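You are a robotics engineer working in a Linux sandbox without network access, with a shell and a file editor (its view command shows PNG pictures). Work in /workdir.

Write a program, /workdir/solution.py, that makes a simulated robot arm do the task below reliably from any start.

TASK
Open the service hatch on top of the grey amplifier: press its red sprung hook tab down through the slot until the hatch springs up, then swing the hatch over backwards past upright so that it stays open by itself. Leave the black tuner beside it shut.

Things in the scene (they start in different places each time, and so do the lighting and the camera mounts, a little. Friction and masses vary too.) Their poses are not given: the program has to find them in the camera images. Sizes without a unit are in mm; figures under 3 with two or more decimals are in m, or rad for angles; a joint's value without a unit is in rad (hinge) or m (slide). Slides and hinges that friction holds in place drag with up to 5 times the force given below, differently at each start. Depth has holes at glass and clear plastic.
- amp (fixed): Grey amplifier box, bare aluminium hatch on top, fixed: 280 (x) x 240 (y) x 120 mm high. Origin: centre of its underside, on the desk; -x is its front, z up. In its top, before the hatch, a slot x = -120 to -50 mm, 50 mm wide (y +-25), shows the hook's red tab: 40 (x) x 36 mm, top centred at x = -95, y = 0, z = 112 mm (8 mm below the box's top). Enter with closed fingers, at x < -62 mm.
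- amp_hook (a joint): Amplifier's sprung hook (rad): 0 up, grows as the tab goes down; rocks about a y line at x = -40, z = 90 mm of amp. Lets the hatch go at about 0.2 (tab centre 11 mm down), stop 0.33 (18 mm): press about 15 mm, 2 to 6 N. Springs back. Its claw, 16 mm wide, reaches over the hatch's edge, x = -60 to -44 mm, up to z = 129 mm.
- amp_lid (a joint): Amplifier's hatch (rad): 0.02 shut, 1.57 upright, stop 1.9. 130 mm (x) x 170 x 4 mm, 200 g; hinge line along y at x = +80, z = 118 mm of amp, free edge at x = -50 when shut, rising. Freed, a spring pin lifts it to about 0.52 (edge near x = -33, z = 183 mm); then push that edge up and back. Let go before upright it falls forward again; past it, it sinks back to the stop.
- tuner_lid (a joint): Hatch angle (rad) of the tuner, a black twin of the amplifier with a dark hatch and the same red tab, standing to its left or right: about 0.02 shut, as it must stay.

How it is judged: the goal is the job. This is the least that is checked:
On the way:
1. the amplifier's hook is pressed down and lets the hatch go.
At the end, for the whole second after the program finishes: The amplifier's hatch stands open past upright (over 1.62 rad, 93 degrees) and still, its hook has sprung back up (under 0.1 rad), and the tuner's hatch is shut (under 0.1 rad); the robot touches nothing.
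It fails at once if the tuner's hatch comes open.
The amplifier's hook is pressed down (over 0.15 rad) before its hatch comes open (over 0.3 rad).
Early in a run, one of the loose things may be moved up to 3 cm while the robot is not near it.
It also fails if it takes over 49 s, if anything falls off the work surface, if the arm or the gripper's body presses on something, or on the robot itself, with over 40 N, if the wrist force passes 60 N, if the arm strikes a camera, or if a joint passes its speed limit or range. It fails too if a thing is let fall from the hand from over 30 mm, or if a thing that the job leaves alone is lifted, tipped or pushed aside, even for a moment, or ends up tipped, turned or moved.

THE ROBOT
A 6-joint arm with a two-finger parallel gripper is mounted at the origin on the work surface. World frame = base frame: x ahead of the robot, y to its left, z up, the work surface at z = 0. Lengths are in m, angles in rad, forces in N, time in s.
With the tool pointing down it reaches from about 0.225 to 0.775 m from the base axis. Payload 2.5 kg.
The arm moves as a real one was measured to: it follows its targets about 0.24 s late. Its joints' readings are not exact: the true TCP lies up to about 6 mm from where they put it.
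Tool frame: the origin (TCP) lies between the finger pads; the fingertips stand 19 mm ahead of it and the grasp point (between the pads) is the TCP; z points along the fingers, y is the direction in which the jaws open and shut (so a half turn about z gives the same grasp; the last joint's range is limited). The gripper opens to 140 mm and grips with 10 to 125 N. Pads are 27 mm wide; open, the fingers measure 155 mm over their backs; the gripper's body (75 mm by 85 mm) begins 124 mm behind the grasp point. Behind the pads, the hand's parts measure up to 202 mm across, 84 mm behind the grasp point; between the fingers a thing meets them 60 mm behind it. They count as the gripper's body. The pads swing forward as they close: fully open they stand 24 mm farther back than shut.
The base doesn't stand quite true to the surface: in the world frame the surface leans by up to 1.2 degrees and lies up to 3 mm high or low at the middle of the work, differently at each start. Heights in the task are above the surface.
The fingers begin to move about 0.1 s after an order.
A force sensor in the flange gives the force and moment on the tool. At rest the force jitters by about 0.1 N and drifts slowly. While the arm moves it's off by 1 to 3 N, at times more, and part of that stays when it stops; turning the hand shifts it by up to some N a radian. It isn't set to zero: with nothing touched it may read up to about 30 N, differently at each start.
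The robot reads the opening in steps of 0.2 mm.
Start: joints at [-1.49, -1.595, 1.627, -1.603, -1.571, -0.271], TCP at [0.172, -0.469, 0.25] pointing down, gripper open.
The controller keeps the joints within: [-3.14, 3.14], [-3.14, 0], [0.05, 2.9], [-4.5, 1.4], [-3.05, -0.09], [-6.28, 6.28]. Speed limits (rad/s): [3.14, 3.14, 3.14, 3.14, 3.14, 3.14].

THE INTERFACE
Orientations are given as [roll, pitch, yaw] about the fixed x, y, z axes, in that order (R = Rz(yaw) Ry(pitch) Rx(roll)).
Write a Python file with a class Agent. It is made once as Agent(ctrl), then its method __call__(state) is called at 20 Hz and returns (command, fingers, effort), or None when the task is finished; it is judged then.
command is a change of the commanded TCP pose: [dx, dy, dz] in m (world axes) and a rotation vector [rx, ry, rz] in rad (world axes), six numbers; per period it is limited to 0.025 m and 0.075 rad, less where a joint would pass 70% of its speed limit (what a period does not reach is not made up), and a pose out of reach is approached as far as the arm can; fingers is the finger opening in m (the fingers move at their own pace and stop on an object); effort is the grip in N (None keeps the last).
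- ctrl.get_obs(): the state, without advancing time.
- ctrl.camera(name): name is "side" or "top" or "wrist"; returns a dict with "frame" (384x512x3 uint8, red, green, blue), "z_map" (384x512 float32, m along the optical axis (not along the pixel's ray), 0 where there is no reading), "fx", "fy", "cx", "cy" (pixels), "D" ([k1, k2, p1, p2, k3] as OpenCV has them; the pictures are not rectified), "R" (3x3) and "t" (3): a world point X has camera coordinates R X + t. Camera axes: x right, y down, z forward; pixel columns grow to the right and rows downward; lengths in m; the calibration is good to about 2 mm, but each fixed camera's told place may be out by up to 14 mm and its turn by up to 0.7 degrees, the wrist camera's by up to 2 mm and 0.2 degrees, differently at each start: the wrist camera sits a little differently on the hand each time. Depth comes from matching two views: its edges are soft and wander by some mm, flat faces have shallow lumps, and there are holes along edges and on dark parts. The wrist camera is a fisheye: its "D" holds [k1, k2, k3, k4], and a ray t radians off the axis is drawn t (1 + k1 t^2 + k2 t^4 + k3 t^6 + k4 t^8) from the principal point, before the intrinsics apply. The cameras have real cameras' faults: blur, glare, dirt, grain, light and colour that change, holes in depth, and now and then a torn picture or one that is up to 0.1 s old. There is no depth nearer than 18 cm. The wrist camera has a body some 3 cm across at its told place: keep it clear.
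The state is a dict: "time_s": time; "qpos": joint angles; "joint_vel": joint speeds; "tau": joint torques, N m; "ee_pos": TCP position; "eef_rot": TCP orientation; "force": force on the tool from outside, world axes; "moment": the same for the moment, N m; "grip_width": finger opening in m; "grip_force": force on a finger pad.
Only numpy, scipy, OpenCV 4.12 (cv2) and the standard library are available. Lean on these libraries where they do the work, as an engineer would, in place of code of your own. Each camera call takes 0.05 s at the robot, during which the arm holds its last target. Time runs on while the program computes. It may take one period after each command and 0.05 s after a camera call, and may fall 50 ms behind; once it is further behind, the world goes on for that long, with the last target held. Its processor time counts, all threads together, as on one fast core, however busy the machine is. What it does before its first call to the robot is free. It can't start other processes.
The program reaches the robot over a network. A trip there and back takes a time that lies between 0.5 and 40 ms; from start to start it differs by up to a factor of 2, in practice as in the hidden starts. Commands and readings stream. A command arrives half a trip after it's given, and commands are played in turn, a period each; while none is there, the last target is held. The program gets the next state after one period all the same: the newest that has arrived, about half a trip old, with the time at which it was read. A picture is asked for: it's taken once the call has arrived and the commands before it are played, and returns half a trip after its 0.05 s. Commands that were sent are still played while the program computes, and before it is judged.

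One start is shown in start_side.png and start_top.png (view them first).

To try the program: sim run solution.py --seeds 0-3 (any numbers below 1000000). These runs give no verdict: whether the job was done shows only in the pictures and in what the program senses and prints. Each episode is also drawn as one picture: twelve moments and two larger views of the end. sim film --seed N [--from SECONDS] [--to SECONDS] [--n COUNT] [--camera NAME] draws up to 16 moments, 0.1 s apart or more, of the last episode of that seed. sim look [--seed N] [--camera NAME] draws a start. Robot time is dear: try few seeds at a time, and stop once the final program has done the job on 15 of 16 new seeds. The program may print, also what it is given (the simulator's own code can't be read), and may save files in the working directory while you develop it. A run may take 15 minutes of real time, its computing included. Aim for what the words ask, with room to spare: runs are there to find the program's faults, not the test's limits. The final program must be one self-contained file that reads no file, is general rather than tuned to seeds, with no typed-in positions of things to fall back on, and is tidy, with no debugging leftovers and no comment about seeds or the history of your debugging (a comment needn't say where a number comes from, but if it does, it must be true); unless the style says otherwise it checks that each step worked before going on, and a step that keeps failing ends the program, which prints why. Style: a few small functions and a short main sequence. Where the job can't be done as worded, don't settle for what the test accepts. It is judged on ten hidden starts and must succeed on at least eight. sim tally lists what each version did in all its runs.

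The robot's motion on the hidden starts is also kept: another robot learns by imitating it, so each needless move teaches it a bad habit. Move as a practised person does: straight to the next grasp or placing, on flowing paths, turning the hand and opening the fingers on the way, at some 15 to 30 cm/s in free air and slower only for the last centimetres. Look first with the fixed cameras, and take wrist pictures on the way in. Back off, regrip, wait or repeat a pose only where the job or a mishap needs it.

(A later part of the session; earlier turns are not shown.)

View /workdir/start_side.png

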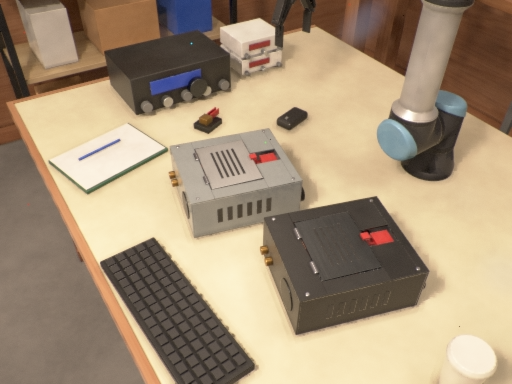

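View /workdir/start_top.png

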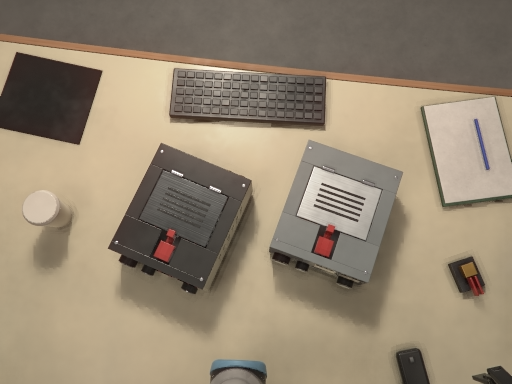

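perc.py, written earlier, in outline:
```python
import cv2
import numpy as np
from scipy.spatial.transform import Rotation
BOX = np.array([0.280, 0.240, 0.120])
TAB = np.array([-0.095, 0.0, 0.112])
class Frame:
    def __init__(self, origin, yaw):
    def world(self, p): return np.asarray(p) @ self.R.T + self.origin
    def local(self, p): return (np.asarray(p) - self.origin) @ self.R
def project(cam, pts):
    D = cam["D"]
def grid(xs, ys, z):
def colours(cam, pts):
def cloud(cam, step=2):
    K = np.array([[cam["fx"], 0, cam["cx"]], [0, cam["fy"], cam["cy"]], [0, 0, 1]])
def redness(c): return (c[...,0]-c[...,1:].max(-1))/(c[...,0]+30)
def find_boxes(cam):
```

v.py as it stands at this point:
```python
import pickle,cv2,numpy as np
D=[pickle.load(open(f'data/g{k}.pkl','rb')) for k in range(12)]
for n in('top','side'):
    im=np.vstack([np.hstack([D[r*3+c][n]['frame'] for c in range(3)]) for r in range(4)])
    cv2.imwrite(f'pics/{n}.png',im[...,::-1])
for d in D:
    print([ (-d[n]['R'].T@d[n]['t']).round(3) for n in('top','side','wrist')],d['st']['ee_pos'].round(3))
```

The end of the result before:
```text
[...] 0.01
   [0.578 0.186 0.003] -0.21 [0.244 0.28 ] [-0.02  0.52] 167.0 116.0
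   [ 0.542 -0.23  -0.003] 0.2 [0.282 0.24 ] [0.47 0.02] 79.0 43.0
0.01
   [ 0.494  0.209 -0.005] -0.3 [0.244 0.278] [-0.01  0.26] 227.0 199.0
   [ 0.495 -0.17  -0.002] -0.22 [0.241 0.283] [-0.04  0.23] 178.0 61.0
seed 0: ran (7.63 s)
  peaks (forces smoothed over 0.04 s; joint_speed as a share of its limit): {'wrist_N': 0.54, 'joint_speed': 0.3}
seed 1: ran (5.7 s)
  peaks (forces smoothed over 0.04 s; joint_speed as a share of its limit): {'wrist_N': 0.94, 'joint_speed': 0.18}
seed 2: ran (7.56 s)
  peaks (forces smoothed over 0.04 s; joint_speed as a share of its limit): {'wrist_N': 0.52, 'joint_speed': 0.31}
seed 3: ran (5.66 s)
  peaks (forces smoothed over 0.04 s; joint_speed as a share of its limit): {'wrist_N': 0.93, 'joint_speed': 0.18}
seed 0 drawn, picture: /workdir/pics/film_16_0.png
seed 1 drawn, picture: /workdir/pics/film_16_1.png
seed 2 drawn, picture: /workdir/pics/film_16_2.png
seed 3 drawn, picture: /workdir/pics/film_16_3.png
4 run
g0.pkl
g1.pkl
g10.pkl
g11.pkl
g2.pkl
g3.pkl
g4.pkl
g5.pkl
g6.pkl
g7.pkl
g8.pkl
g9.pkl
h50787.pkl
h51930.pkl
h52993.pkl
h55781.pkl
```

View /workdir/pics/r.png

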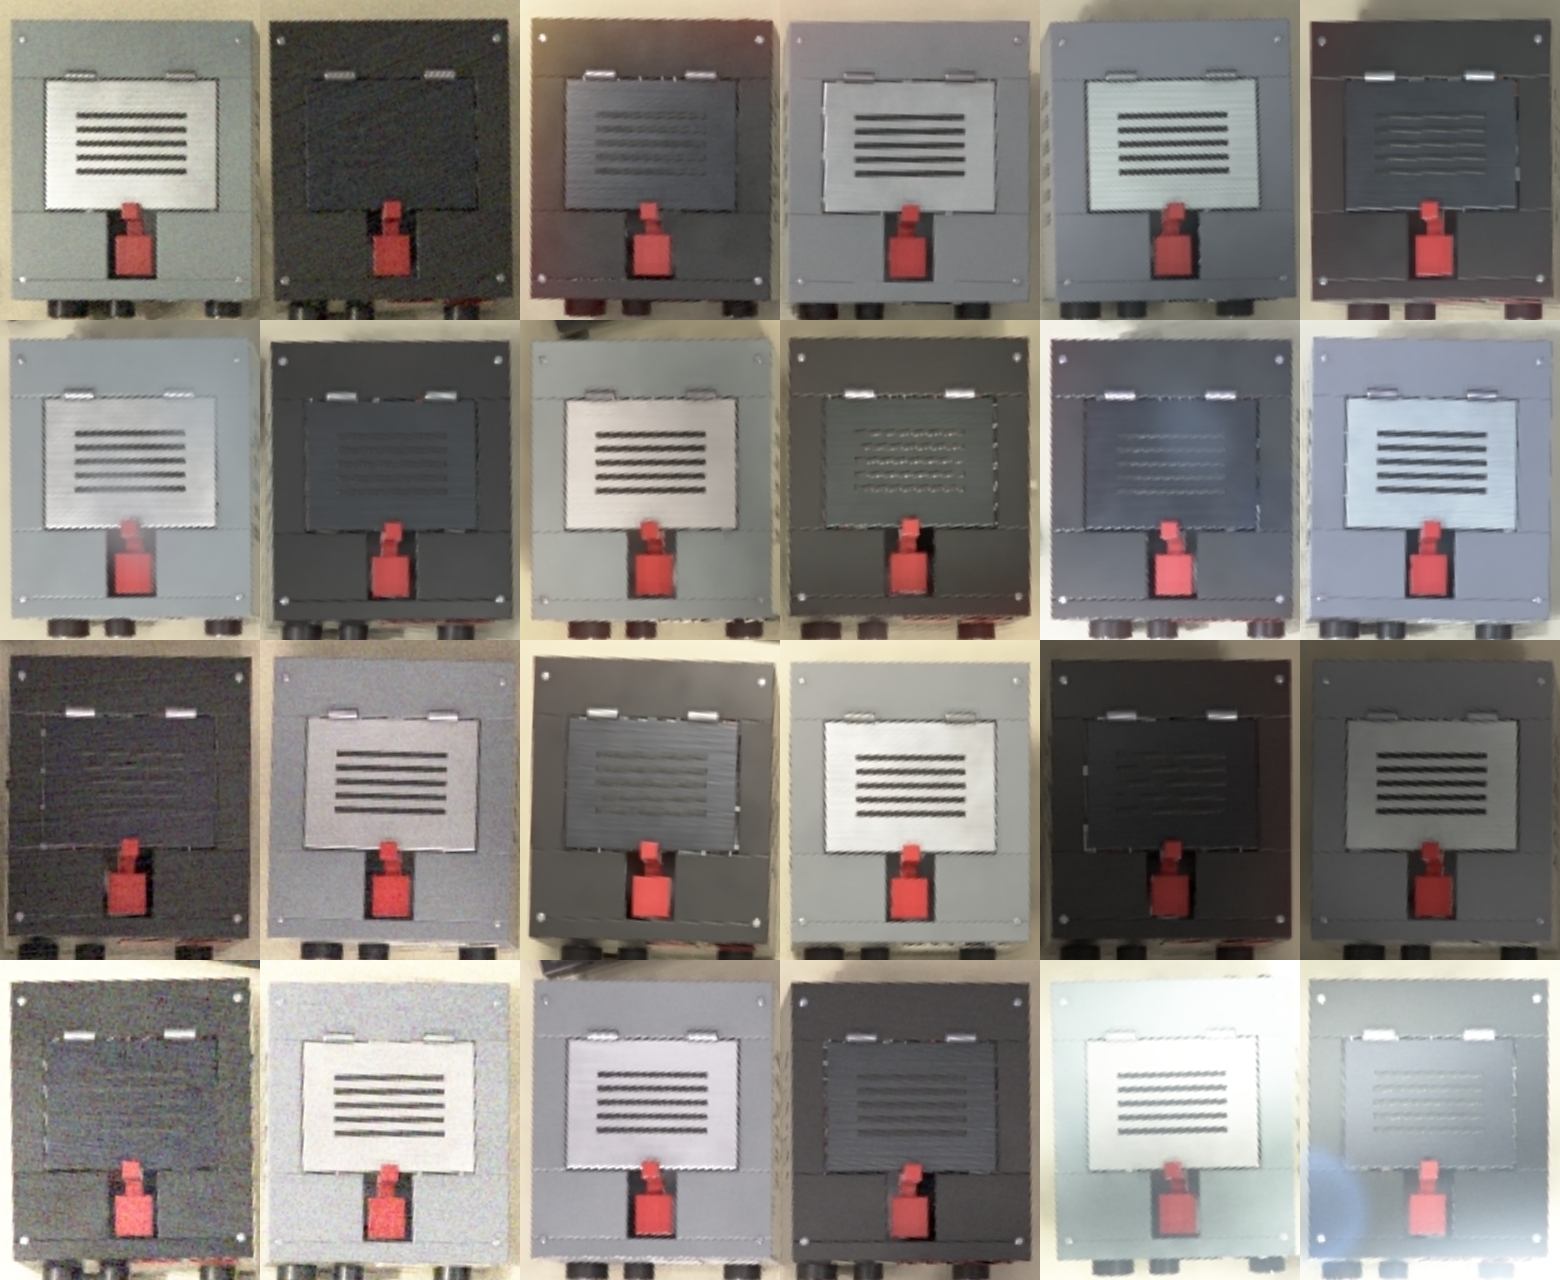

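```bash
cd /workdir; cat > v4.py <<'E'
import pickle,glob
from perc import *
rows=[];raw=[]
for fn in sorted(glob.glob('data/h*.pkl')):
    o,y,pics,log=pickle.load(open(fn,'rb')); f=Frame(o,y); ims=[]
    print(fn,o)
    for i,c,st in pics:
        C=-c['R'].T@c['t']; Rt=Rotation.from_euler('xyz',st['eef_rot']).as_matrix()
        P=f.world(grid(np.linspace(-.04,.12,17),np.linspace(-.1,.1,21),.12)); uv,z=project(c,P)
        zm=cv2.remap(c['z_map'],uv,None,cv2.INTER_NEAREST); Q=C+(P-C)*(zm/z)[...,None]
        print(i,round(st['time_s'],2),f.local(st['ee_pos']).round(3),((C-st['ee_pos'])@Rt).round(4),np.median(f.local(Q)[zm>0][:,2]).round(4),(zm>0).mean().round(2),st['force'].round(1))
    for i,c,st in pics[0:12:2]:
        ims.append(colours(c,f.world(grid(np.arange(.16,-.16,-.001),np.arange(.13,-.13,-.001),.12))).astype(np.uint8))
    rows.append(np.hstack(ims)); raw.append(pics[6][1]['frame'])
    print('cmd-meas',log[-1][0]-log[-1][1]['ee_pos'])
cv2.imwrite('pics/r.png',np.vstack(rows)[...,::-1])
cv2.imwrite('pics/w.png',np.vstack([np.hstack(raw[:2]),np.hstack(raw[2:])])[...,::-1])
E
python3 v4.py
```

View /workdir/pics/r.png

View /workdir/pics/w.png

```text
data/h50787.pkl [ 0.5078705  -0.22133565  0.00175512]
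-19 1.67 [-0.168 -0.069  0.256] [ 0.0743  0.0029 -0.2061] 0.1158 0.99 [-0.5  0.5  0.1]
-16 1.88 [-0.14  -0.042  0.247] [ 0.074  -0.0004 -0.2072] 0.1161 1.0 [-0.3 -0.5 -1.3]
-13 2.09 [-0.122 -0.025  0.236] [ 0.0751 -0.0049 -0.2074] 0.1164 0.99 [-0.5 -0.5  0.6]
-10 2.3 [-0.109 -0.013  0.222] [ 0.0758 -0.0069 -0.2078] 0.1164 0.99 [ 0.4 -0.1  0.6]
-7 2.51 [-0.101 -0.006  0.207] [ 0.0766 -0.0094 -0.2079] 0.1167 0.99 [-0.6 -0.2  0.5]
-4 2.73 [-0.097 -0.002  0.193] [ 0.0773 -0.0105 -0.2079] 0.1168 0.99 [0.5 0.2 0.2]
-1 2.93 [-0.095 -0.001  0.182] [ 0.0778 -0.0112 -0.2063] 0.1168 0.99 [-0.1  0.4 -0. ]
2 3.14 [-0.095 -0.     0.177] [ 0.078  -0.0114 -0.205 ] 0.117 0.99 [-0.2 -0.2  0.2]
5 3.36 [-0.095 -0.     0.175] [ 0.078  -0.0114 -0.2044] 0.1169 0.99 [-0.3 -0.5  0.3]
8 3.57 [-0.095  0.     0.175] [ 0.078  -0.0114 -0.2042] 0.1171 0.97 [-0.4 -0.4  0.7]
11 3.77 [-0.095 -0.     0.175] [ 0.078  -0.0114 -0.2042] 0.1171 0.97 [-0.6 -0.2  0.2]
14 3.99 [-0.095  0.     0.175] [ 0.078  -0.0114 -0.2042] 0.1169 0.99 [-0.5 -0.3 -0.1]
17 4.2 [-0.095  0.     0.175] [ 0.078  -0.0114 -0.2042] 0.1171 0.99 [-0.5 -0.4  0.6]
cmd-meas [-3.37485854e-06 -1.46679716e-06  1.49883657e-06]
data/h51930.pkl [ 0.51930225 -0.19382252 -0.01050219]
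-17 1.82 [-0.16  -0.039  0.253] [ 0.0713  0.0029 -0.2077] 0.1317 0.98 [ 3.8  2.9 -0.7]
-14 2.03 [-0.133 -0.023  0.24 ] [ 0.0739 -0.0041 -0.2074] 0.1323 0.99 [ 3.4  3.9 -1.7]
-11 2.25 [-0.115 -0.012  0.226] [ 0.0745 -0.0057 -0.2085] 0.1324 0.99 [ 4.2  5.2 -2.1]
-8 2.46 [-0.104 -0.006  0.211] [ 0.0744 -0.0071 -0.2106] 0.1326 0.99 [ 1.9  4.1 -2.2]
-5 2.67 [-0.098 -0.002  0.196] [ 0.0768 -0.0105 -0.2081] 0.1327 0.99 [ 3.   4.7 -1.7]
-2 2.88 [-0.096 -0.001  0.185] [ 0.0777 -0.0112 -0.2066] 0.1329 0.99 [ 1.7  4.8 -1.4]
1 3.09 [-0.095 -0.     0.178] [ 0.078  -0.0114 -0.2054] 0.1332 0.98 [ 2.   5.4 -2.3]
4 3.3 [-0.095 -0.     0.176] [ 0.078  -0.0114 -0.2045] 0.133 0.98 [ 2.   4.3 -1.6]
7 3.51 [-0.095 -0.     0.175] [ 0.078  -0.0114 -0.2043] 0.133 0.99 [ 2.1  5.4 -1.7]
10 3.72 [-0.095  0.     0.175] [ 0.078  -0.0114 -0.2042] 0.1331 0.99 [ 2.3  5.1 -1.7]
13 3.92 [-0.095 -0.     0.175] [ 0.078  -0.0114 -0.2042] 0.1332 0.99 [ 2.7  5.2 -1.6]
16 4.13 [-0.095 -0.     0.175] [ 0.078  -0.0114 -0.2042] 0.133 0.99 [ 2.5  5.4 -2.2]
19 4.34 [-0.095 -0.     0.175] [ 0.078  -0.0114 -0.2042] 0.1329 0.99 [ 2.5  5.4 -2.2]
cmd-meas [-1.14635735e-06  1.48660718e-06  3.84724610e-06]
data/h52993.pkl [0.52993375 0.19024821 0.01288732]
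-18 3.62 [-0.098 -0.031  0.217] [ 0.0777 -0.0044 -0.2074] 0.1147 0.98 [-0.4 -0.4 -7.1]
-15 3.83 [-0.097 -0.017  0.207] [ 0.0778 -0.0085 -0.2064] 0.1146 0.98 [-1.   0.9 -6.4]
-12 4.04 [-0.096 -0.009  0.199] [ 0.0779 -0.0098 -0.2062] 0.1146 0.97 [ 1.  -0.3 -6.8]
-9 4.25 [-0.095 -0.004  0.192] [ 0.0779 -0.0105 -0.206 ] 0.1147 0.97 [ 0.3  0.7 -6.8]
-6 4.46 [-0.095 -0.002  0.185] [ 0.078  -0.011  -0.2057] 0.1145 0.98 [-0.   1.3 -6. ]
-3 4.67 [-0.095 -0.     0.18 ] [ 0.078  -0.0112 -0.2055] 0.1146 0.97 [-0.   0.1 -6.2]
0 4.88 [-0.095 -0.     0.177] [ 0.078  -0.0114 -0.2048] 0.1144 0.98 [ 0.9  0.3 -6.4]
3 5.1 [-0.095 -0.     0.175] [ 0.078  -0.0114 -0.2044] 0.1145 0.98 [ 0.4  0.5 -7.1]
6 5.31 [-0.095 -0.     0.175] [ 0.078  -0.0114 -0.2042] 0.1145 0.98 [ 0.   0.9 -6.6]
9 5.52 [-0.095 -0.     0.175] [ 0.078  -0.0114 -0.2042] 0.1146 0.98 [-0.2  0.7 -6.1]
12 5.72 [-0.095 -0.     0.175] [ 0.078  -0.0114 -0.2042] 0.1146 0.99 [-0.1  0.7 -6.3]
15 5.93 [-0.095 -0.     0.175] [ 0.078  -0.0114 -0.2042] 0.1146 0.98 [-0.2  0.7 -6.3]
18 6.15 [-0.095 -0.     0.175] [ 0.078  -0.0114 -0.2042] 0.1144 0.98 [-0.2  0.8 -6.3]
cmd-meas [3.98830109e-06 3.29221572e-06 3.65480201e-06]
data/h55781.pkl [0.55781162 0.18500416 0.01083748]
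-19 3.63 [-0.098 -0.035  0.219] [ 0.0779 -0.0039 -0.2074] 0.1187 0.99 [-6.6  2.2 -9.4]
-16 3.85 [-0.097 -0.02   0.209] [ 0.0778 -0.0076 -0.2067] 0.1186 0.99 [-6.8  1.9 -7.5]
-13 4.07 [-0.096 -0.01   0.201] [ 0.0779 -0.0093 -0.2065] 0.1187 0.99 [-6.8  2.7 -7.2]
-10 4.28 [-0.095 -0.005  0.193] [ 0.0779 -0.0102 -0.2063] 0.1186 0.98 [-6.5  2.3 -8.7]
-7 4.49 [-0.095 -0.002  0.187] [ 0.078  -0.0109 -0.2057] 0.1186 0.98 [-6.4  2.5 -7.8]
-4 4.7 [-0.095 -0.001  0.181] [ 0.078  -0.0112 -0.2054] 0.1187 1.0 [-7.   2.7 -7.5]
-1 4.91 [-0.095 -0.     0.178] [ 0.078  -0.0114 -0.205 ] 0.1186 0.99 [-6.3  2.3 -8.5]
2 5.12 [-0.095 -0.     0.176] [ 0.078  -0.0114 -0.2045] 0.1187 0.99 [-7.1  2.2 -8. ]
5 5.33 [-0.095 -0.     0.175] [ 0.078  -0.0114 -0.2043] 0.1187 0.99 [-6.8  2.1 -8.1]
8 5.53 [-0.095  0.     0.175] [ 0.078  -0.0114 -0.2042] 0.1188 0.99 [-6.9  1.9 -8.2]
11 5.74 [-0.095 -0.     0.175] [ 0.078  -0.0114 -0.2042] 0.1187 0.98 [-6.7  2.1 -7.8]
14 5.96 [-0.095 -0.     0.175] [ 0.078  -0.0114 -0.2042] 0.1186 0.99 [-7.2  2.3 -8.3]
17 6.17 [-0.095  0.     0.175] [ 0.078  -0.0114 -0.2042] 0.1188 0.99 [-6.9  2.  -7.9]
cmd-meas [-1.51238398e-06  1.43148836e-06  4.43590454e-06]
```

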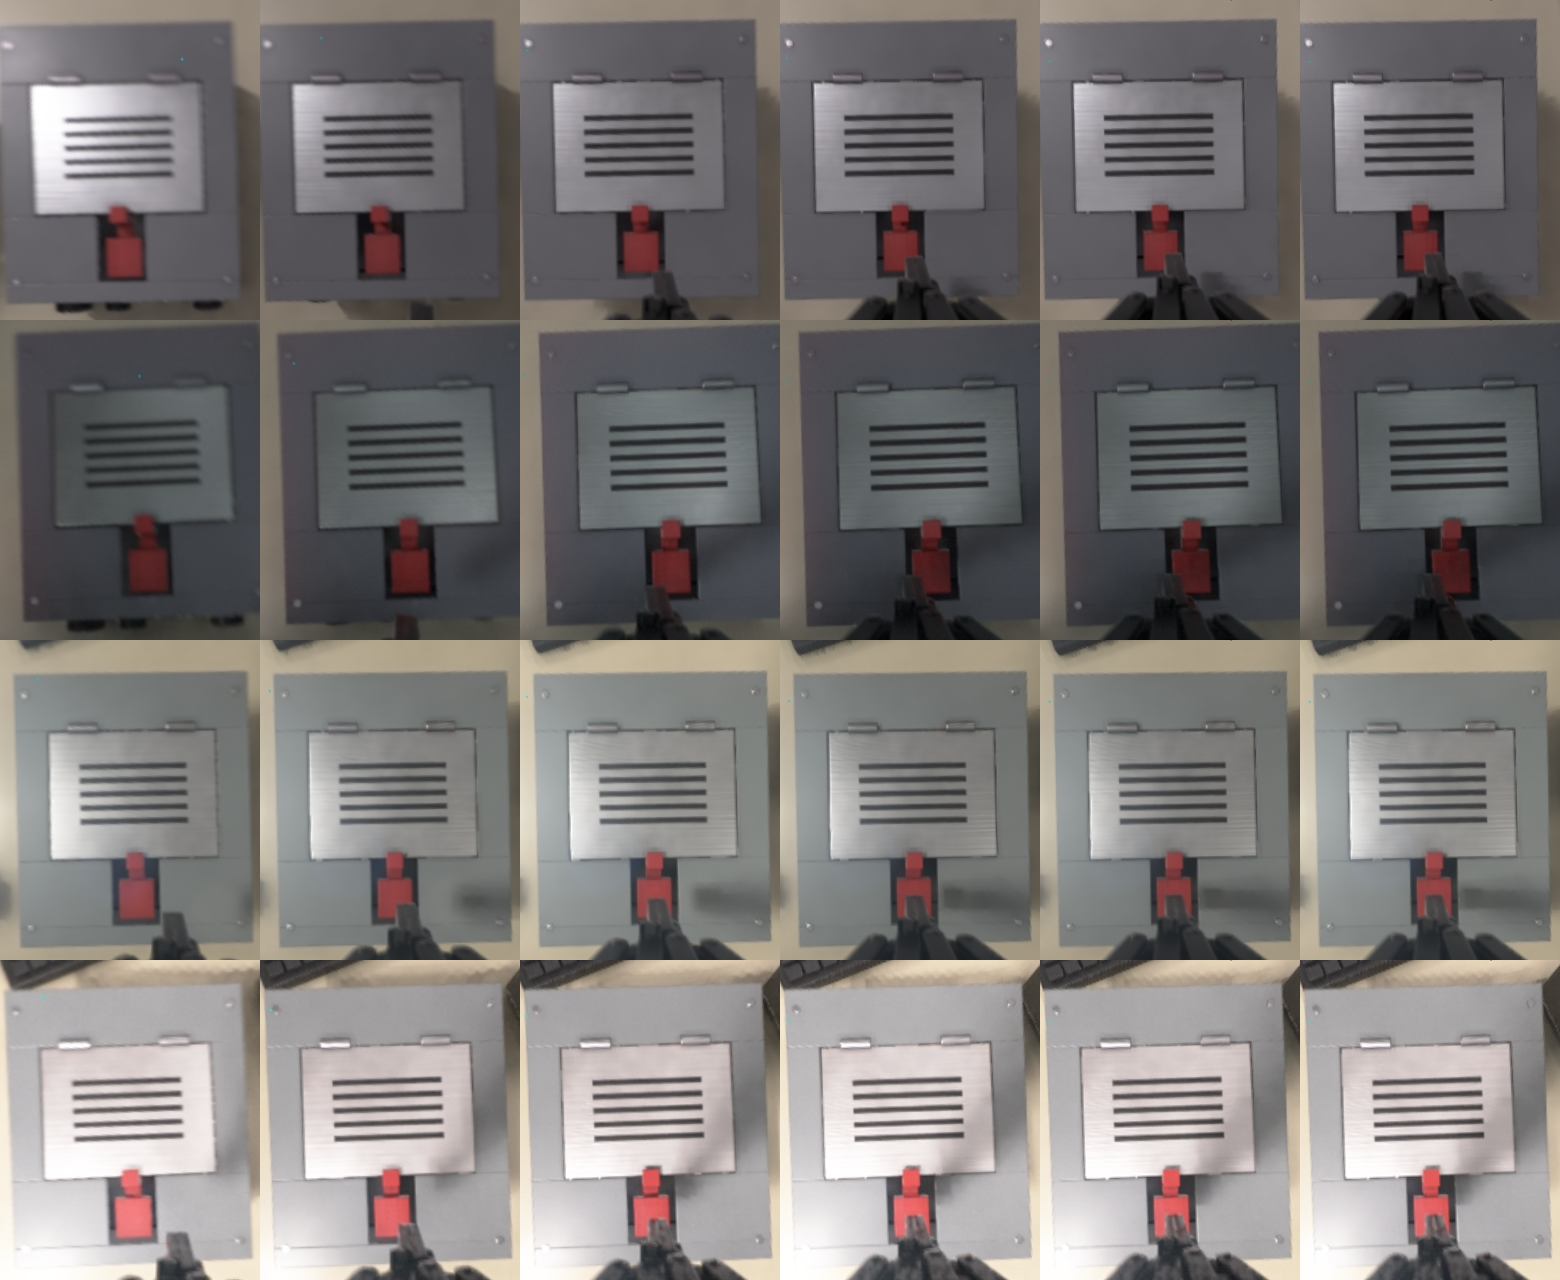

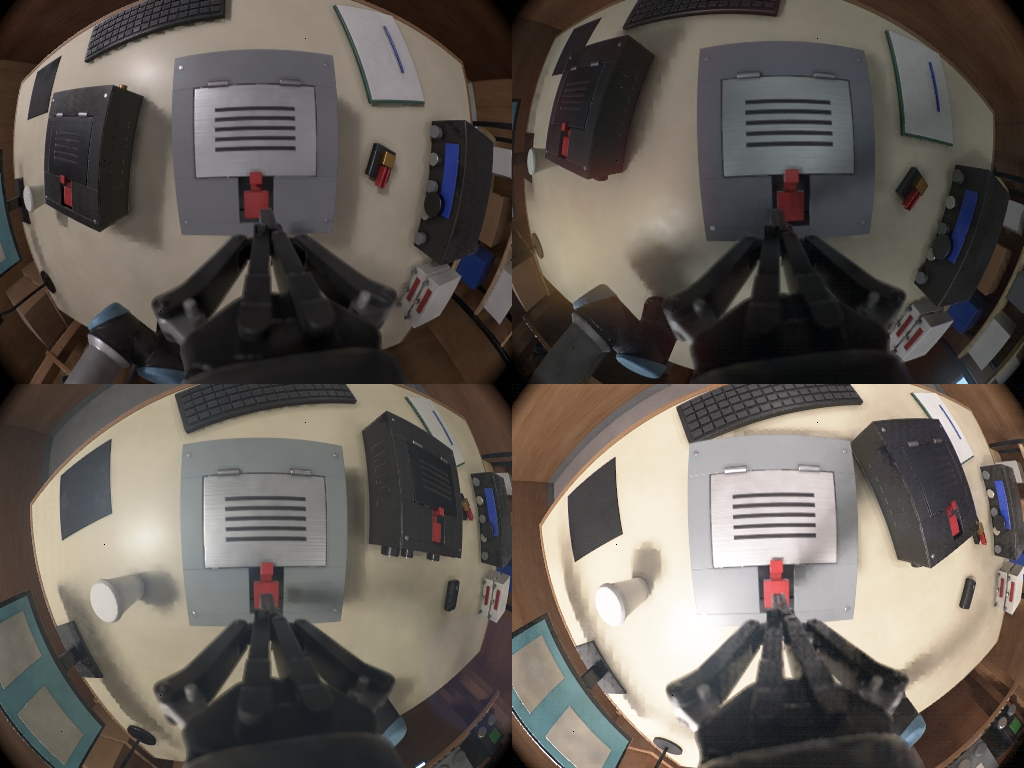

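```bash
cd /workdir; cat > solution.py <<'E'
"""Open the grey amplifier's hatch: press its hook tab, then swing the hatch over backwards.

The top camera finds the amplifier, and the wrist camera corrects its place on the way in.
Both steps are done with the tip of the closed fingers, and both are checked in wrist pictures.
"""
import cv2
import numpy as np
from scipy.interpolate import CubicSpline
from scipy.spatial.transform import Rotation

DT = 0.05
TRIES = 3

# The amplifier, in its own frame (m, rad).
BOX = np.array([0.280, 0.240, 0.120])
TAB_X, TAB_Z = -0.095, 0.112
HINGE_X, HINGE_Z = 0.080, 0.118
SHUT, SPRUNG, STANDING = 0.02, 0.38, 1.75     # hatch angle: shut; at least, once freed; at the end
VENTS = 0.064 + 0.014 * np.arange(-2, 3)      # the hatch's dark vents: distances from the hinge
VENT_WIDTH, VENT_LENGTH = 0.006, 0.110
PIXEL = 0.002                                 # of rectified pictures

# The hand and its path.
TIP = 0.019                                   # fingertips ahead of the TCP
HALF_PAD = 0.0135
ENTRY_Z = 0.138                               # fingertip height just above the slot
ENTRY_SPEED = 0.05
PRESS_DEPTH, MAX_DEPTH = 0.0115, 0.020
PUSH_RADIUS, PUSH_END, PUSH_TILT = 0.108, 1.80, 0.35
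STOP_FORCE, CRASH_FORCE = 14.0, 30.0


class Failure(Exception):
    """A step of the job could not be done."""


class Frame:
    """An upright frame in the world."""

    def __init__(self, origin, yaw):
        self.origin, self.yaw = np.asarray(origin, float), yaw
        self.R = Rotation.from_euler("z", yaw).as_matrix()

    def world(self, points):
        return np.asarray(points) @ self.R.T + self.origin

    def pose(self, x, z, tilt=0.0):
        """Hand pose [fingertip x, y, z, yaw, tilt] in this frame's middle plane."""
        return np.r_[self.world([x, 0.0, z]), self.yaw, tilt]


# ---------------------------------------------------------------- seeing

def project(cam, points):
    """Pixels and depths of world points; a camera with four coefficients is a fisheye."""
    p = points @ cam["R"].T + cam["t"]
    xy, D = p[..., :2] / p[..., 2:], cam["D"]
    r = np.linalg.norm(xy, axis=-1, keepdims=True) + 1e-9
    if len(D) == 4:
        angle = np.arctan(r)
        xy = xy / r * angle * np.polyval([*D[::-1], 1], angle ** 2)
    else:
        xy = xy * np.polyval([D[4], D[1], D[0], 1], r ** 2)
    return (xy * [cam["fx"], cam["fy"]] + [cam["cx"], cam["cy"]]).astype(np.float32), p[..., 2]


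def colours(cam, points):
    return cv2.remap(cam["frame"], project(cam, points)[0], None, cv2.INTER_LINEAR).astype(np.float32)


def surface(cam, points):
    """What the depth picture shows on the rays through a grid of world points (NaN in holes)."""
    pixels, depth = project(cam, points)
    seen = cv2.remap(cam["z_map"], pixels, None, cv2.INTER_NEAREST)
    eye = -cam["t"] @ cam["R"]
    return eye + (points - eye) * np.where(seen > 0, seen / depth, np.nan)[..., None]


def grid(xs, ys, z):
    x, y = np.meshgrid(xs, ys, indexing="ij")
    return np.dstack([x, y, np.full_like(x, z)])


def span(half, step=PIXEL):
    return step * np.arange(-round(half / step), round(half / step) + 1)


def hatch_grid(radii, ys, angle):
    """Points on the hatch's outer face, in the amplifier's frame."""
    return grid(-radii, ys, 0.002) @ Rotation.from_euler("y", angle).as_matrix().T + [HINGE_X, 0, HINGE_Z]


def match_vents(cam, box, angle, reach):
    """Best match of the vent pattern on a hatch at this angle: (score, contrast, shift in x and y)."""
    def view(margin):
        return VENTS.mean() - span(0.048 + margin), span(0.070 + margin)

    radii, ys = view(0)
    across = np.clip((VENT_WIDTH / 2 - abs(radii[:, None] - VENTS).min(1)) / PIXEL + 0.5, 0, 1)
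    along = np.clip((VENT_LENGTH / 2 - abs(ys)) / PIXEL + 0.5, 0, 1)
    pattern = -np.outer(across, along).astype(np.float32)
    grey = colours(cam, box.world(hatch_grid(*view(reach), angle)))[..., 1]
    scores = cv2.matchTemplate(grey, pattern, cv2.TM_CCOEFF_NORMED)
    i, j = np.unravel_index(scores.argmax(), scores.shape)
    contrast = scores[i, j] * grey[i:i + len(radii), j:j + len(ys)].std() / pattern.std()
    return scores[i, j], contrast, span(reach)[[i, j]]


def tab_redness(cam, box):
    rgb = colours(cam, box.world(grid(TAB_X + span(0.014), span(0.012), TAB_Z)))
    return np.mean((rgb[..., 0] - rgb[..., 1:].max(-1)) / (rgb[..., 0] + 30))


def find_boxes(cam):
    """Frames of all box tops of the amplifier's size, each with its red tab towards -x."""
    cloud = surface(cam, grid(0.5 + span(0.5, 0.005), span(0.7, 0.005), BOX[2]))
    level = abs(cloud[..., 2] - BOX[2]) < 0.03
    count, labels = cv2.connectedComponents(level.astype(np.uint8))
    boxes = []
    for label in np.flatnonzero(np.bincount(labels[level], minlength=count) > 1000):
        top = cloud[labels == label]
        z = np.median(top[:, 2])
        centre, size, degrees = cv2.minAreaRect(top[abs(top[:, 2] - z) < 0.012, :2].astype(np.float32))
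        if np.allclose(sorted(size, reverse=True), BOX[:2], atol=0.025):
            turns = [Frame([*centre, z - BOX[2]], np.radians(degrees - 90 * k)) for k in range(-1, 3)]
            boxes.append(max(turns, key=lambda box: tab_redness(cam, box)))
    return boxes


def find_amp(cam):
    """Of the twin boxes, the one whose hatch is bright between its vents; None if in doubt."""
    boxes = find_boxes(cam)
    contrasts = [match_vents(cam, box, SHUT, 0.010)[1] for box in boxes]
    if len(boxes) < 2 or max(contrasts) < 1.5 * sorted(contrasts)[-2]:
        return None
    return boxes[np.argmax(contrasts)]


def refine_amp(cam, amp):
    """[x, y, z, yaw] of the shut amplifier from a wrist picture; None if it isn't seen well."""
    top = surface(cam, amp.world(grid(-0.04 + span(0.05, 0.005), span(0.09, 0.005), BOX[2])))[..., 2]
    if np.isfinite(top).mean() < 0.3:
        return None
    origin = [*amp.origin[:2], np.nanmedian(top) - BOX[2]]
    turns = [Frame(origin, amp.yaw + turn) for turn in span(0.06, 0.02)]
    matches = [match_vents(cam, box, SHUT, 0.036) for box in turns]
    (score, _, shift), box = max(zip(matches, turns), key=lambda pair: pair[0][0])
    return np.r_[box.world([*shift, 0.0]), box.yaw] if score > 0.55 else None


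def low_hatch_angle(cam, amp):
    """Angle of a shut or sprung hatch, from its vents; NaN if they aren't seen."""
    angles = np.arange(SHUT, 0.72, 0.04)
    scores = [match_vents(cam, amp, angle, 0.004)[0] for angle in angles]
    return angles[np.argmax(scores)] if max(scores) > 0.45 else np.nan


def high_hatch_angle(cam, amp):
    """Angle of a hatch near upright, from the depth on both sides of the fingers; NaN if none is there."""
    ys = np.r_[-0.055 + span(0.02, 0.004), 0.055 + span(0.02, 0.004)]
    seen = surface(cam, amp.world(hatch_grid(0.085 + span(0.03, 0.004), ys, 1.85)))
    x, _, z = ((seen.reshape(-1, 3) - amp.world([HINGE_X, 0, HINGE_Z])) @ amp.R).T
    on_hatch = (z > 0.04) & (np.hypot(x, z) < 0.14)
    return np.median(np.arctan2(z, -x)[on_hatch]) if on_hatch.mean() > 0.2 else np.nan


# ---------------------------------------------------------------- moving

def tool_pose(pose):
    """TCP position and rotation for a hand pose; tilt points the fingers forwards."""
    rotation = Rotation.from_euler("xyz", [np.pi, -pose[4], pose[3]])
    return pose[:3] - rotation.apply([0, 0, TIP]), rotation


def push_pose(amp, angle):
    """Hand pose that puts the fingertips' leading corner on the arc about the hinge."""
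    return amp.pose(HINGE_X - PUSH_RADIUS * np.cos(angle) - HALF_PAD * np.cos(PUSH_TILT),
                    HINGE_Z + PUSH_RADIUS * np.sin(angle) - HALF_PAD * np.sin(PUSH_TILT), PUSH_TILT)


class Agent:
    def __init__(self, ctrl):
        self.ctrl = ctrl
        self.steps = self.main()

    def __call__(self, state):
        self.state = state
        try:
            return next(self.steps, None)
        except Failure as reason:
            print("Giving up:", reason)
            return None

    def load(self):
        return np.linalg.norm(self.state["force"] - self.force_zero)

    def plan(self, times, poses, sink=0.0):
        """A smooth path from the present command through timed poses, ending at a downward speed."""
        return CubicSpline([0, *times], [self.pose, *poses],
                           bc_type=((1, self.velocity), (1, [0, 0, -sink, 0, 0])))

    def follow(self, path, seconds=None, max_load=CRASH_FORCE):
        """Play a path, or its first seconds, with closed fingers. False if a force ends it early."""
        for t in DT * np.arange(1, round((seconds or path.x[-1]) / DT) + 1):
            if self.load() > max_load:
                self.velocity = np.zeros(5)
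                return False
            (p0, r0), (p1, r1) = tool_pose(self.pose), tool_pose(path(t))
            self.pose, self.velocity = path(t), path(t, 1)
            yield np.r_[p1 - p0, (r1 * r0.inv()).as_rotvec()], 0.0, 40.0
        return True

    def travel(self, path, seconds=None):
        if not (yield from self.follow(path, seconds)):
            raise Failure("the hand ran into something")

    def hold(self, seconds):
        self.velocity = np.zeros(5)
        for _ in range(round(seconds / DT)):
            yield np.zeros(6), 0.0, 40.0

    def locate(self):
        for _ in range(10):
            amp = find_amp(self.ctrl.camera("top"))
            if amp is not None:
                return amp
            yield from self.hold(0.1)
        raise Failure("the top camera can't tell which box is the amplifier")

    def approach(self, amp):
        """Arc over to just above the slot, steering by wrist pictures. Returns the corrected frame."""
        over = amp.pose(TAB_X, ENTRY_Z + 0.07)
        distance = np.linalg.norm(over[:2] - self.pose[:2])
        over[:2] -= 0.06 * (over[:2] - self.pose[:2]) / distance
        cruise, left = DT * round((0.3 + distance / 0.27) / DT), 1.1
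        path = self.plan([cruise, cruise + left], [over, amp.pose(TAB_X, ENTRY_Z)], ENTRY_SPEED)
        yield from self.travel(path, cruise + 0.15)
        left -= 0.15
        fixes = []
        for _ in range(10):
            fix = refine_amp(self.ctrl.camera("wrist"), amp)
            if fix is not None:
                fixes.append(fix)
                fix = np.median(fixes[-3:], axis=0)
                amp = Frame(fix[:3], fix[3])
            agreed = sum(np.linalg.norm((other - fixes[-1])[:3]) < 0.005 for other in fixes) >= 2
            if agreed and left < 0.5:
                yield from self.travel(self.plan([left], [amp.pose(TAB_X, ENTRY_Z)], ENTRY_SPEED))
                return amp
            yield from self.travel(self.plan([left], [amp.pose(TAB_X, ENTRY_Z)], ENTRY_SPEED * (left > 0.5)), 0.25)
            left = max(left - 0.25, 0.3)
        raise Failure("the wrist camera can't make out the amplifier's hatch")

    def press(self, amp):
        """Press the tab, deeper only while the hatch stays down. True once it has sprung up."""
        self.force_zero = self.state["force"]
        depth = PRESS_DEPTH
        yield from self.follow(self.plan([0.9], [amp.pose(TAB_X, TAB_Z - depth)]), max_load=STOP_FORCE)
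        for look in range(1, 21):
            yield from self.hold(0.1)
            if low_hatch_angle(self.ctrl.camera("wrist"), amp) > SPRUNG:
                return True
            if look % 4 == 0 and depth < MAX_DEPTH:
                depth += 0.002
                yield from self.follow(self.plan([0.15], [self.pose - [0, 0, 0.002, 0, 0]]), max_load=STOP_FORCE)
        return False

    def swing(self, amp):
        """Rise out of the slot, get under the hatch's edge, carry it past upright and draw back."""
        angles = np.linspace(0.45, PUSH_END, 5)
        poses = [amp.pose(TAB_X, 0.128, 0.05), amp.pose(-0.066, 0.149, 0.25)]
        poses += [push_pose(amp, angle) for angle in angles]
        yield from self.travel(self.plan([0.4, 0.75, 1.1, 1.45, 1.75, 2.05, 2.6], poses))
        yield from self.travel(self.plan([0.7], [amp.pose(0.02, 0.26, PUSH_TILT)]))

    def stands_open(self, amp):
        """True once two pictures running show the hatch at the same angle, well past upright."""
        last = np.nan
        for _ in range(10):
            angle = high_hatch_angle(self.ctrl.camera("wrist"), amp)
            if angle > STANDING and abs(angle - last) < 0.01:
                return True
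            last = angle
            yield from self.hold(0.2)
        return False

    def main(self):
        rotation = Rotation.from_euler("xyz", self.state["eef_rot"])
        self.pose = np.r_[self.state["ee_pos"] + rotation.apply([0, 0, TIP]), self.state["eef_rot"][2], 0.0]
        self.velocity, self.force_zero = np.zeros(5), self.state["force"]
        amp = yield from self.locate()
        amp = yield from self.approach(amp)
        if not (yield from self.press(amp)):
            raise Failure("press")
        yield from self.swing(amp)
        if not (yield from self.stands_open(amp)):
            raise Failure("swing")
E
cat > v5.py <<'E'
import pickle,glob,time
from solution import *
np.set_printoptions(suppress=True,precision=4,linewidth=150)
for k in range(12):
    c=pickle.load(open(f'data/g{k}.pkl','rb'))['top']; t=time.time(); a=find_amp(c); t=time.time()-t
    print(round(t,3),a.origin,round(a.yaw,2),[np.hstack(match_vents(c,b,SHUT,.01)) for b in find_boxes(c)])
for fn in sorted(glob.glob('data/h*.pkl')):
    o,y,pics,log=pickle.load(open(fn,'rb')); f=Frame(o,y); print(fn)
    for i,c,st in pics[:9]:
        t=time.time(); r=refine_amp(c,f); t=time.time()-t; a=Frame(r[:3],r[3]); t2=time.time(); an=low_hatch_angle(c,a); t2=time.time()-t2
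        xs=np.arange(-.13,-.03,.0005); ys=span(.04,.0005)
        rgb=colours(c,a.world(grid(xs,ys,TAB_Z))); red=(rgb[...,0]-rgb[...,1:].max(-1)); red=red>.5*np.percentile(red,90)
        wide=red.sum(1)>55
        print(i,round(t,3),round(t2,3),r-np.r_[o,y],round(match_vents(c,a,SHUT,.004)[0],2),an,'tab',xs[wide][[0,-1]],ys[red[wide].mean(0)>.5][[0,-1]])
E
OMP_NUM_THREADS=1 python3 v5.py
```

```text
0.023 [0.5292 0.1895 0.0129] -0.26 [array([  0.8656, 106.2902,   0.002 ,   0.    ]), array([0.1546, 1.7022, 0.006 , 0.01  ])]
0.011 [ 0.5068 -0.2228  0.0018] 0.03 [array([ 0.4473, 13.8906,  0.    , -0.002 ]), array([ 0.9254, 79.8752,  0.    ,  0.002 ])]
0.014 [ 0.5193 -0.1934 -0.0105] 0.26 [array([ 0.9072, 91.5083,  0.    , -0.004 ]), array([0.5539, 8.2376, 0.004 , 0.    ])]
0.014 [0.5586 0.1849 0.0107] -0.32 [array([ 0.8849, 66.7538,  0.002 ,  0.    ]), array([0.7521, 5.4212, 0.    , 0.    ])]
0.014 [ 0.5758  0.2098 -0.0111] -0.27 [array([0.3667, 7.7755, 0.006 , 0.004 ]), array([ 0.8508, 95.2621,  0.002 ,  0.    ])]
0.015 [ 0.5016 -0.2182 -0.0122] -0.15 [array([ 0.8944, 92.3613,  0.002 ,  0.002 ]), array([ 0.2273,  4.5635, -0.008 ,  0.01  ])]
0.014 [ 0.5446  0.1933 -0.0039] -0.04 [array([ 0.862 , 82.2411,  0.002 , -0.002 ]), array([0.2072, 3.696 , 0.006 , 0.    ])]
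0.015 [ 0.524  -0.1787 -0.001 ] -0.15 [array([  0.9283, 114.8675,   0.    ,   0.    ]), array([ 0.4283, 11.3954,  0.    ,  0.    ])]
0.015 [0.5278 0.2366 0.0044] 0.17 [array([ 0.9194, 58.9778,  0.002 ,  0.    ]), array([0.2147, 2.1207, 0.006 , 0.008 ])]
0.015 [ 0.5749 -0.166  -0.0013] 0.15 [array([  0.9028, 100.9892,   0.    ,   0.002 ]), array([ 0.1933,  4.9942,  0.008 , -0.01  ])]
0.015 [0.5785 0.1845 0.0025] -0.21 [array([ 0.7736, 13.2396,  0.    , -0.002 ]), array([ 0.9227, 95.8658,  0.002 ,  0.    ])]
0.013 [ 0.4932  0.2072 -0.0051] -0.29 [array([0.1602, 5.9587, 0.004 , 0.002 ]), array([ 0.8933, 67.2082,  0.002 ,  0.    ])]
data/h50787.pkl
-19 0.017 0.024 [-0.0027  0.0098 -0.005   0.02  ] 0.67 0.06 tab [-0.1145 -0.0745] [-0.016   0.0205]
-16 0.017 0.024 [-0.0009  0.01   -0.0046  0.04  ] 0.7 0.09999999999999999 tab [-0.1155 -0.0755] [-0.0145  0.022 ]
-13 0.015 0.024 [-0.0007  0.01   -0.0044  0.02  ] 0.79 0.09999999999999999 tab [-0.115 -0.075] [-0.0165  0.0195]
-10 0.016 0.023 [-0.0007  0.01   -0.0045  0.02  ] 0.86 0.02 tab [-0.1145 -0.0745] [-0.0165  0.0195]
-7 0.016 0.023 [-0.0007  0.01   -0.0042  0.02  ] 0.89 0.02 tab [-0.114  -0.0745] [-0.0165  0.0195]
-4 0.016 0.023 [-0.0007  0.01   -0.0041  0.02  ] 0.9 0.02 tab [-0.1055 -0.0745] [-0.0165  0.0195]
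-1 0.016 0.023 [-0.0007  0.01   -0.0041  0.02  ] 0.9 0.02 tab [-0.1   -0.074] [-0.0165  0.0195]
2 0.015 0.023 [-0.0007  0.01   -0.004   0.02  ] 0.9 0.02 tab [-0.097  -0.0735] [-0.0165  0.0195]
5 0.016 0.024 [-0.0007  0.01   -0.0038  0.02  ] 0.9 0.02 tab [-0.0965 -0.074 ] [-0.0165  0.0195]
data/h51930.pkl
-17 0.016 0.022 [ 0.0079 -0.0123  0.0134  0.04  ] 0.81 0.06 tab [-0.1145 -0.0745] [-0.019  0.017]
-14 0.015 0.021 [ 0.0084 -0.0142  0.0137  0.04  ] 0.86 0.06 tab [-0.115  -0.0745] [-0.018   0.0185]
-11 0.015 0.022 [ 0.0087 -0.014   0.0139  0.06  ] 0.85 0.06 tab [-0.115  -0.0745] [-0.0165  0.0195]
-8 0.015 0.021 [ 0.0084 -0.0142  0.0141  0.04  ] 0.87 0.06 tab [-0.115  -0.0745] [-0.0185  0.0175]
-5 0.016 0.023 [ 0.0101 -0.0138  0.0142  0.02  ] 0.86 0.09999999999999999 tab [-0.1105 -0.076 ] [-0.0205  0.0155]
-2 0.016 0.022 [ 0.0101 -0.0138  0.0144  0.02  ] 0.87 0.09999999999999999 tab [-0.1055 -0.076 ] [-0.02    0.0155]
1 0.015 0.021 [ 0.0101 -0.0138  0.0145  0.02  ] 0.88 0.09999999999999999 tab [-0.1075 -0.0765] [-0.0195  0.0155]
4 0.014 0.021 [ 0.0101 -0.0138  0.0145  0.02  ] 0.88 0.09999999999999999 tab [-0.107 -0.076] [-0.02   0.016]
7 0.015 0.022 [ 0.0101 -0.0138  0.0146  0.02  ] 0.88 0.09999999999999999 tab [-0.107  -0.0755] [-0.02    0.0155]
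data/h52993.pkl
-18 0.017 0.024 [-0.0092 -0.004  -0.0053  0.02  ] 0.69 0.13999999999999999 tab [-0.114  -0.0755] [-0.015  0.02 ]
-15 0.016 0.023 [-0.0092 -0.004  -0.0053  0.02  ] 0.77 0.02 tab [-0.1095 -0.0755] [-0.0145  0.0205]
-12 0.016 0.023 [-0.0087 -0.0021 -0.0054  0.02  ] 0.8 0.02 tab [-0.099  -0.0745] [-0.0165  0.0185]
-9 0.016 0.023 [-0.0087 -0.0021 -0.0053  0.02  ] 0.82 0.02 tab [-0.0965 -0.0745] [-0.016  0.019]
-6 0.016 0.024 [-0.0087 -0.0021 -0.0053  0.02  ] 0.83 0.02 tab [-0.094  -0.0745] [-0.0165  0.019 ]
-3 0.016 0.022 [-0.0087 -0.0021 -0.0055  0.02  ] 0.83 0.02 tab [-0.092  -0.0745] [-0.016  0.019]
0 0.015 0.021 [-0.0087 -0.0021 -0.0055  0.02  ] 0.83 0.02 tab [-0.091 -0.074] [-0.0165  0.0195]
3 0.015 0.021 [-0.0087 -0.0021 -0.0054  0.02  ] 0.83 0.02 tab [-0.0905 -0.074 ] [-0.016   0.0195]
6 0.014 0.021 [-0.0087 -0.0021 -0.0054  0.02  ] 0.83 0.02 tab [-0.0905 -0.074 ] [-0.016   0.0195]
data/h55781.pkl
-19 0.014 0.02 [-0.0033  0.003  -0.0012  0.04  ] 0.87 0.09999999999999999 tab [-0.1155 -0.075 ] [-0.0185  0.018 ]
-16 0.014 0.023 [-0.0033  0.003  -0.0011  0.04  ] 0.9 0.13999999999999999 tab [-0.115 -0.075] [-0.018  0.018]
-13 0.016 0.023 [-0.0033  0.003  -0.0011  0.04  ] 0.91 0.13999999999999999 tab [-0.103 -0.075] [-0.018  0.018]
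-10 0.015 0.023 [-0.0033  0.003  -0.0011  0.04  ] 0.93 0.13999999999999999 tab [-0.1    -0.0745] [-0.018   0.0185]
-7 0.016 0.023 [-0.0033  0.003  -0.0011  0.04  ] 0.9 0.02 tab [-0.0975 -0.075 ] [-0.018  0.018]
-4 0.015 0.024 [-0.0033  0.003  -0.0011  0.04  ] 0.9 0.02 tab [-0.096  -0.0745] [-0.0175  0.018 ]
-1 0.015 0.023 [-0.0033  0.003  -0.0011  0.04  ] 0.9 0.02 tab [-0.0945 -0.0745] [-0.018  0.018]
2 0.016 0.023 [-0.0033  0.003  -0.0011  0.04  ] 0.89 0.02 tab [-0.0935 -0.0745] [-0.0175  0.018 ]
5 0.016 0.023 [-0.0033  0.003  -0.0011  0.04  ] 0.89 0.02 tab [-0.0935 -0.075 ] [-0.0175  0.018 ]
```

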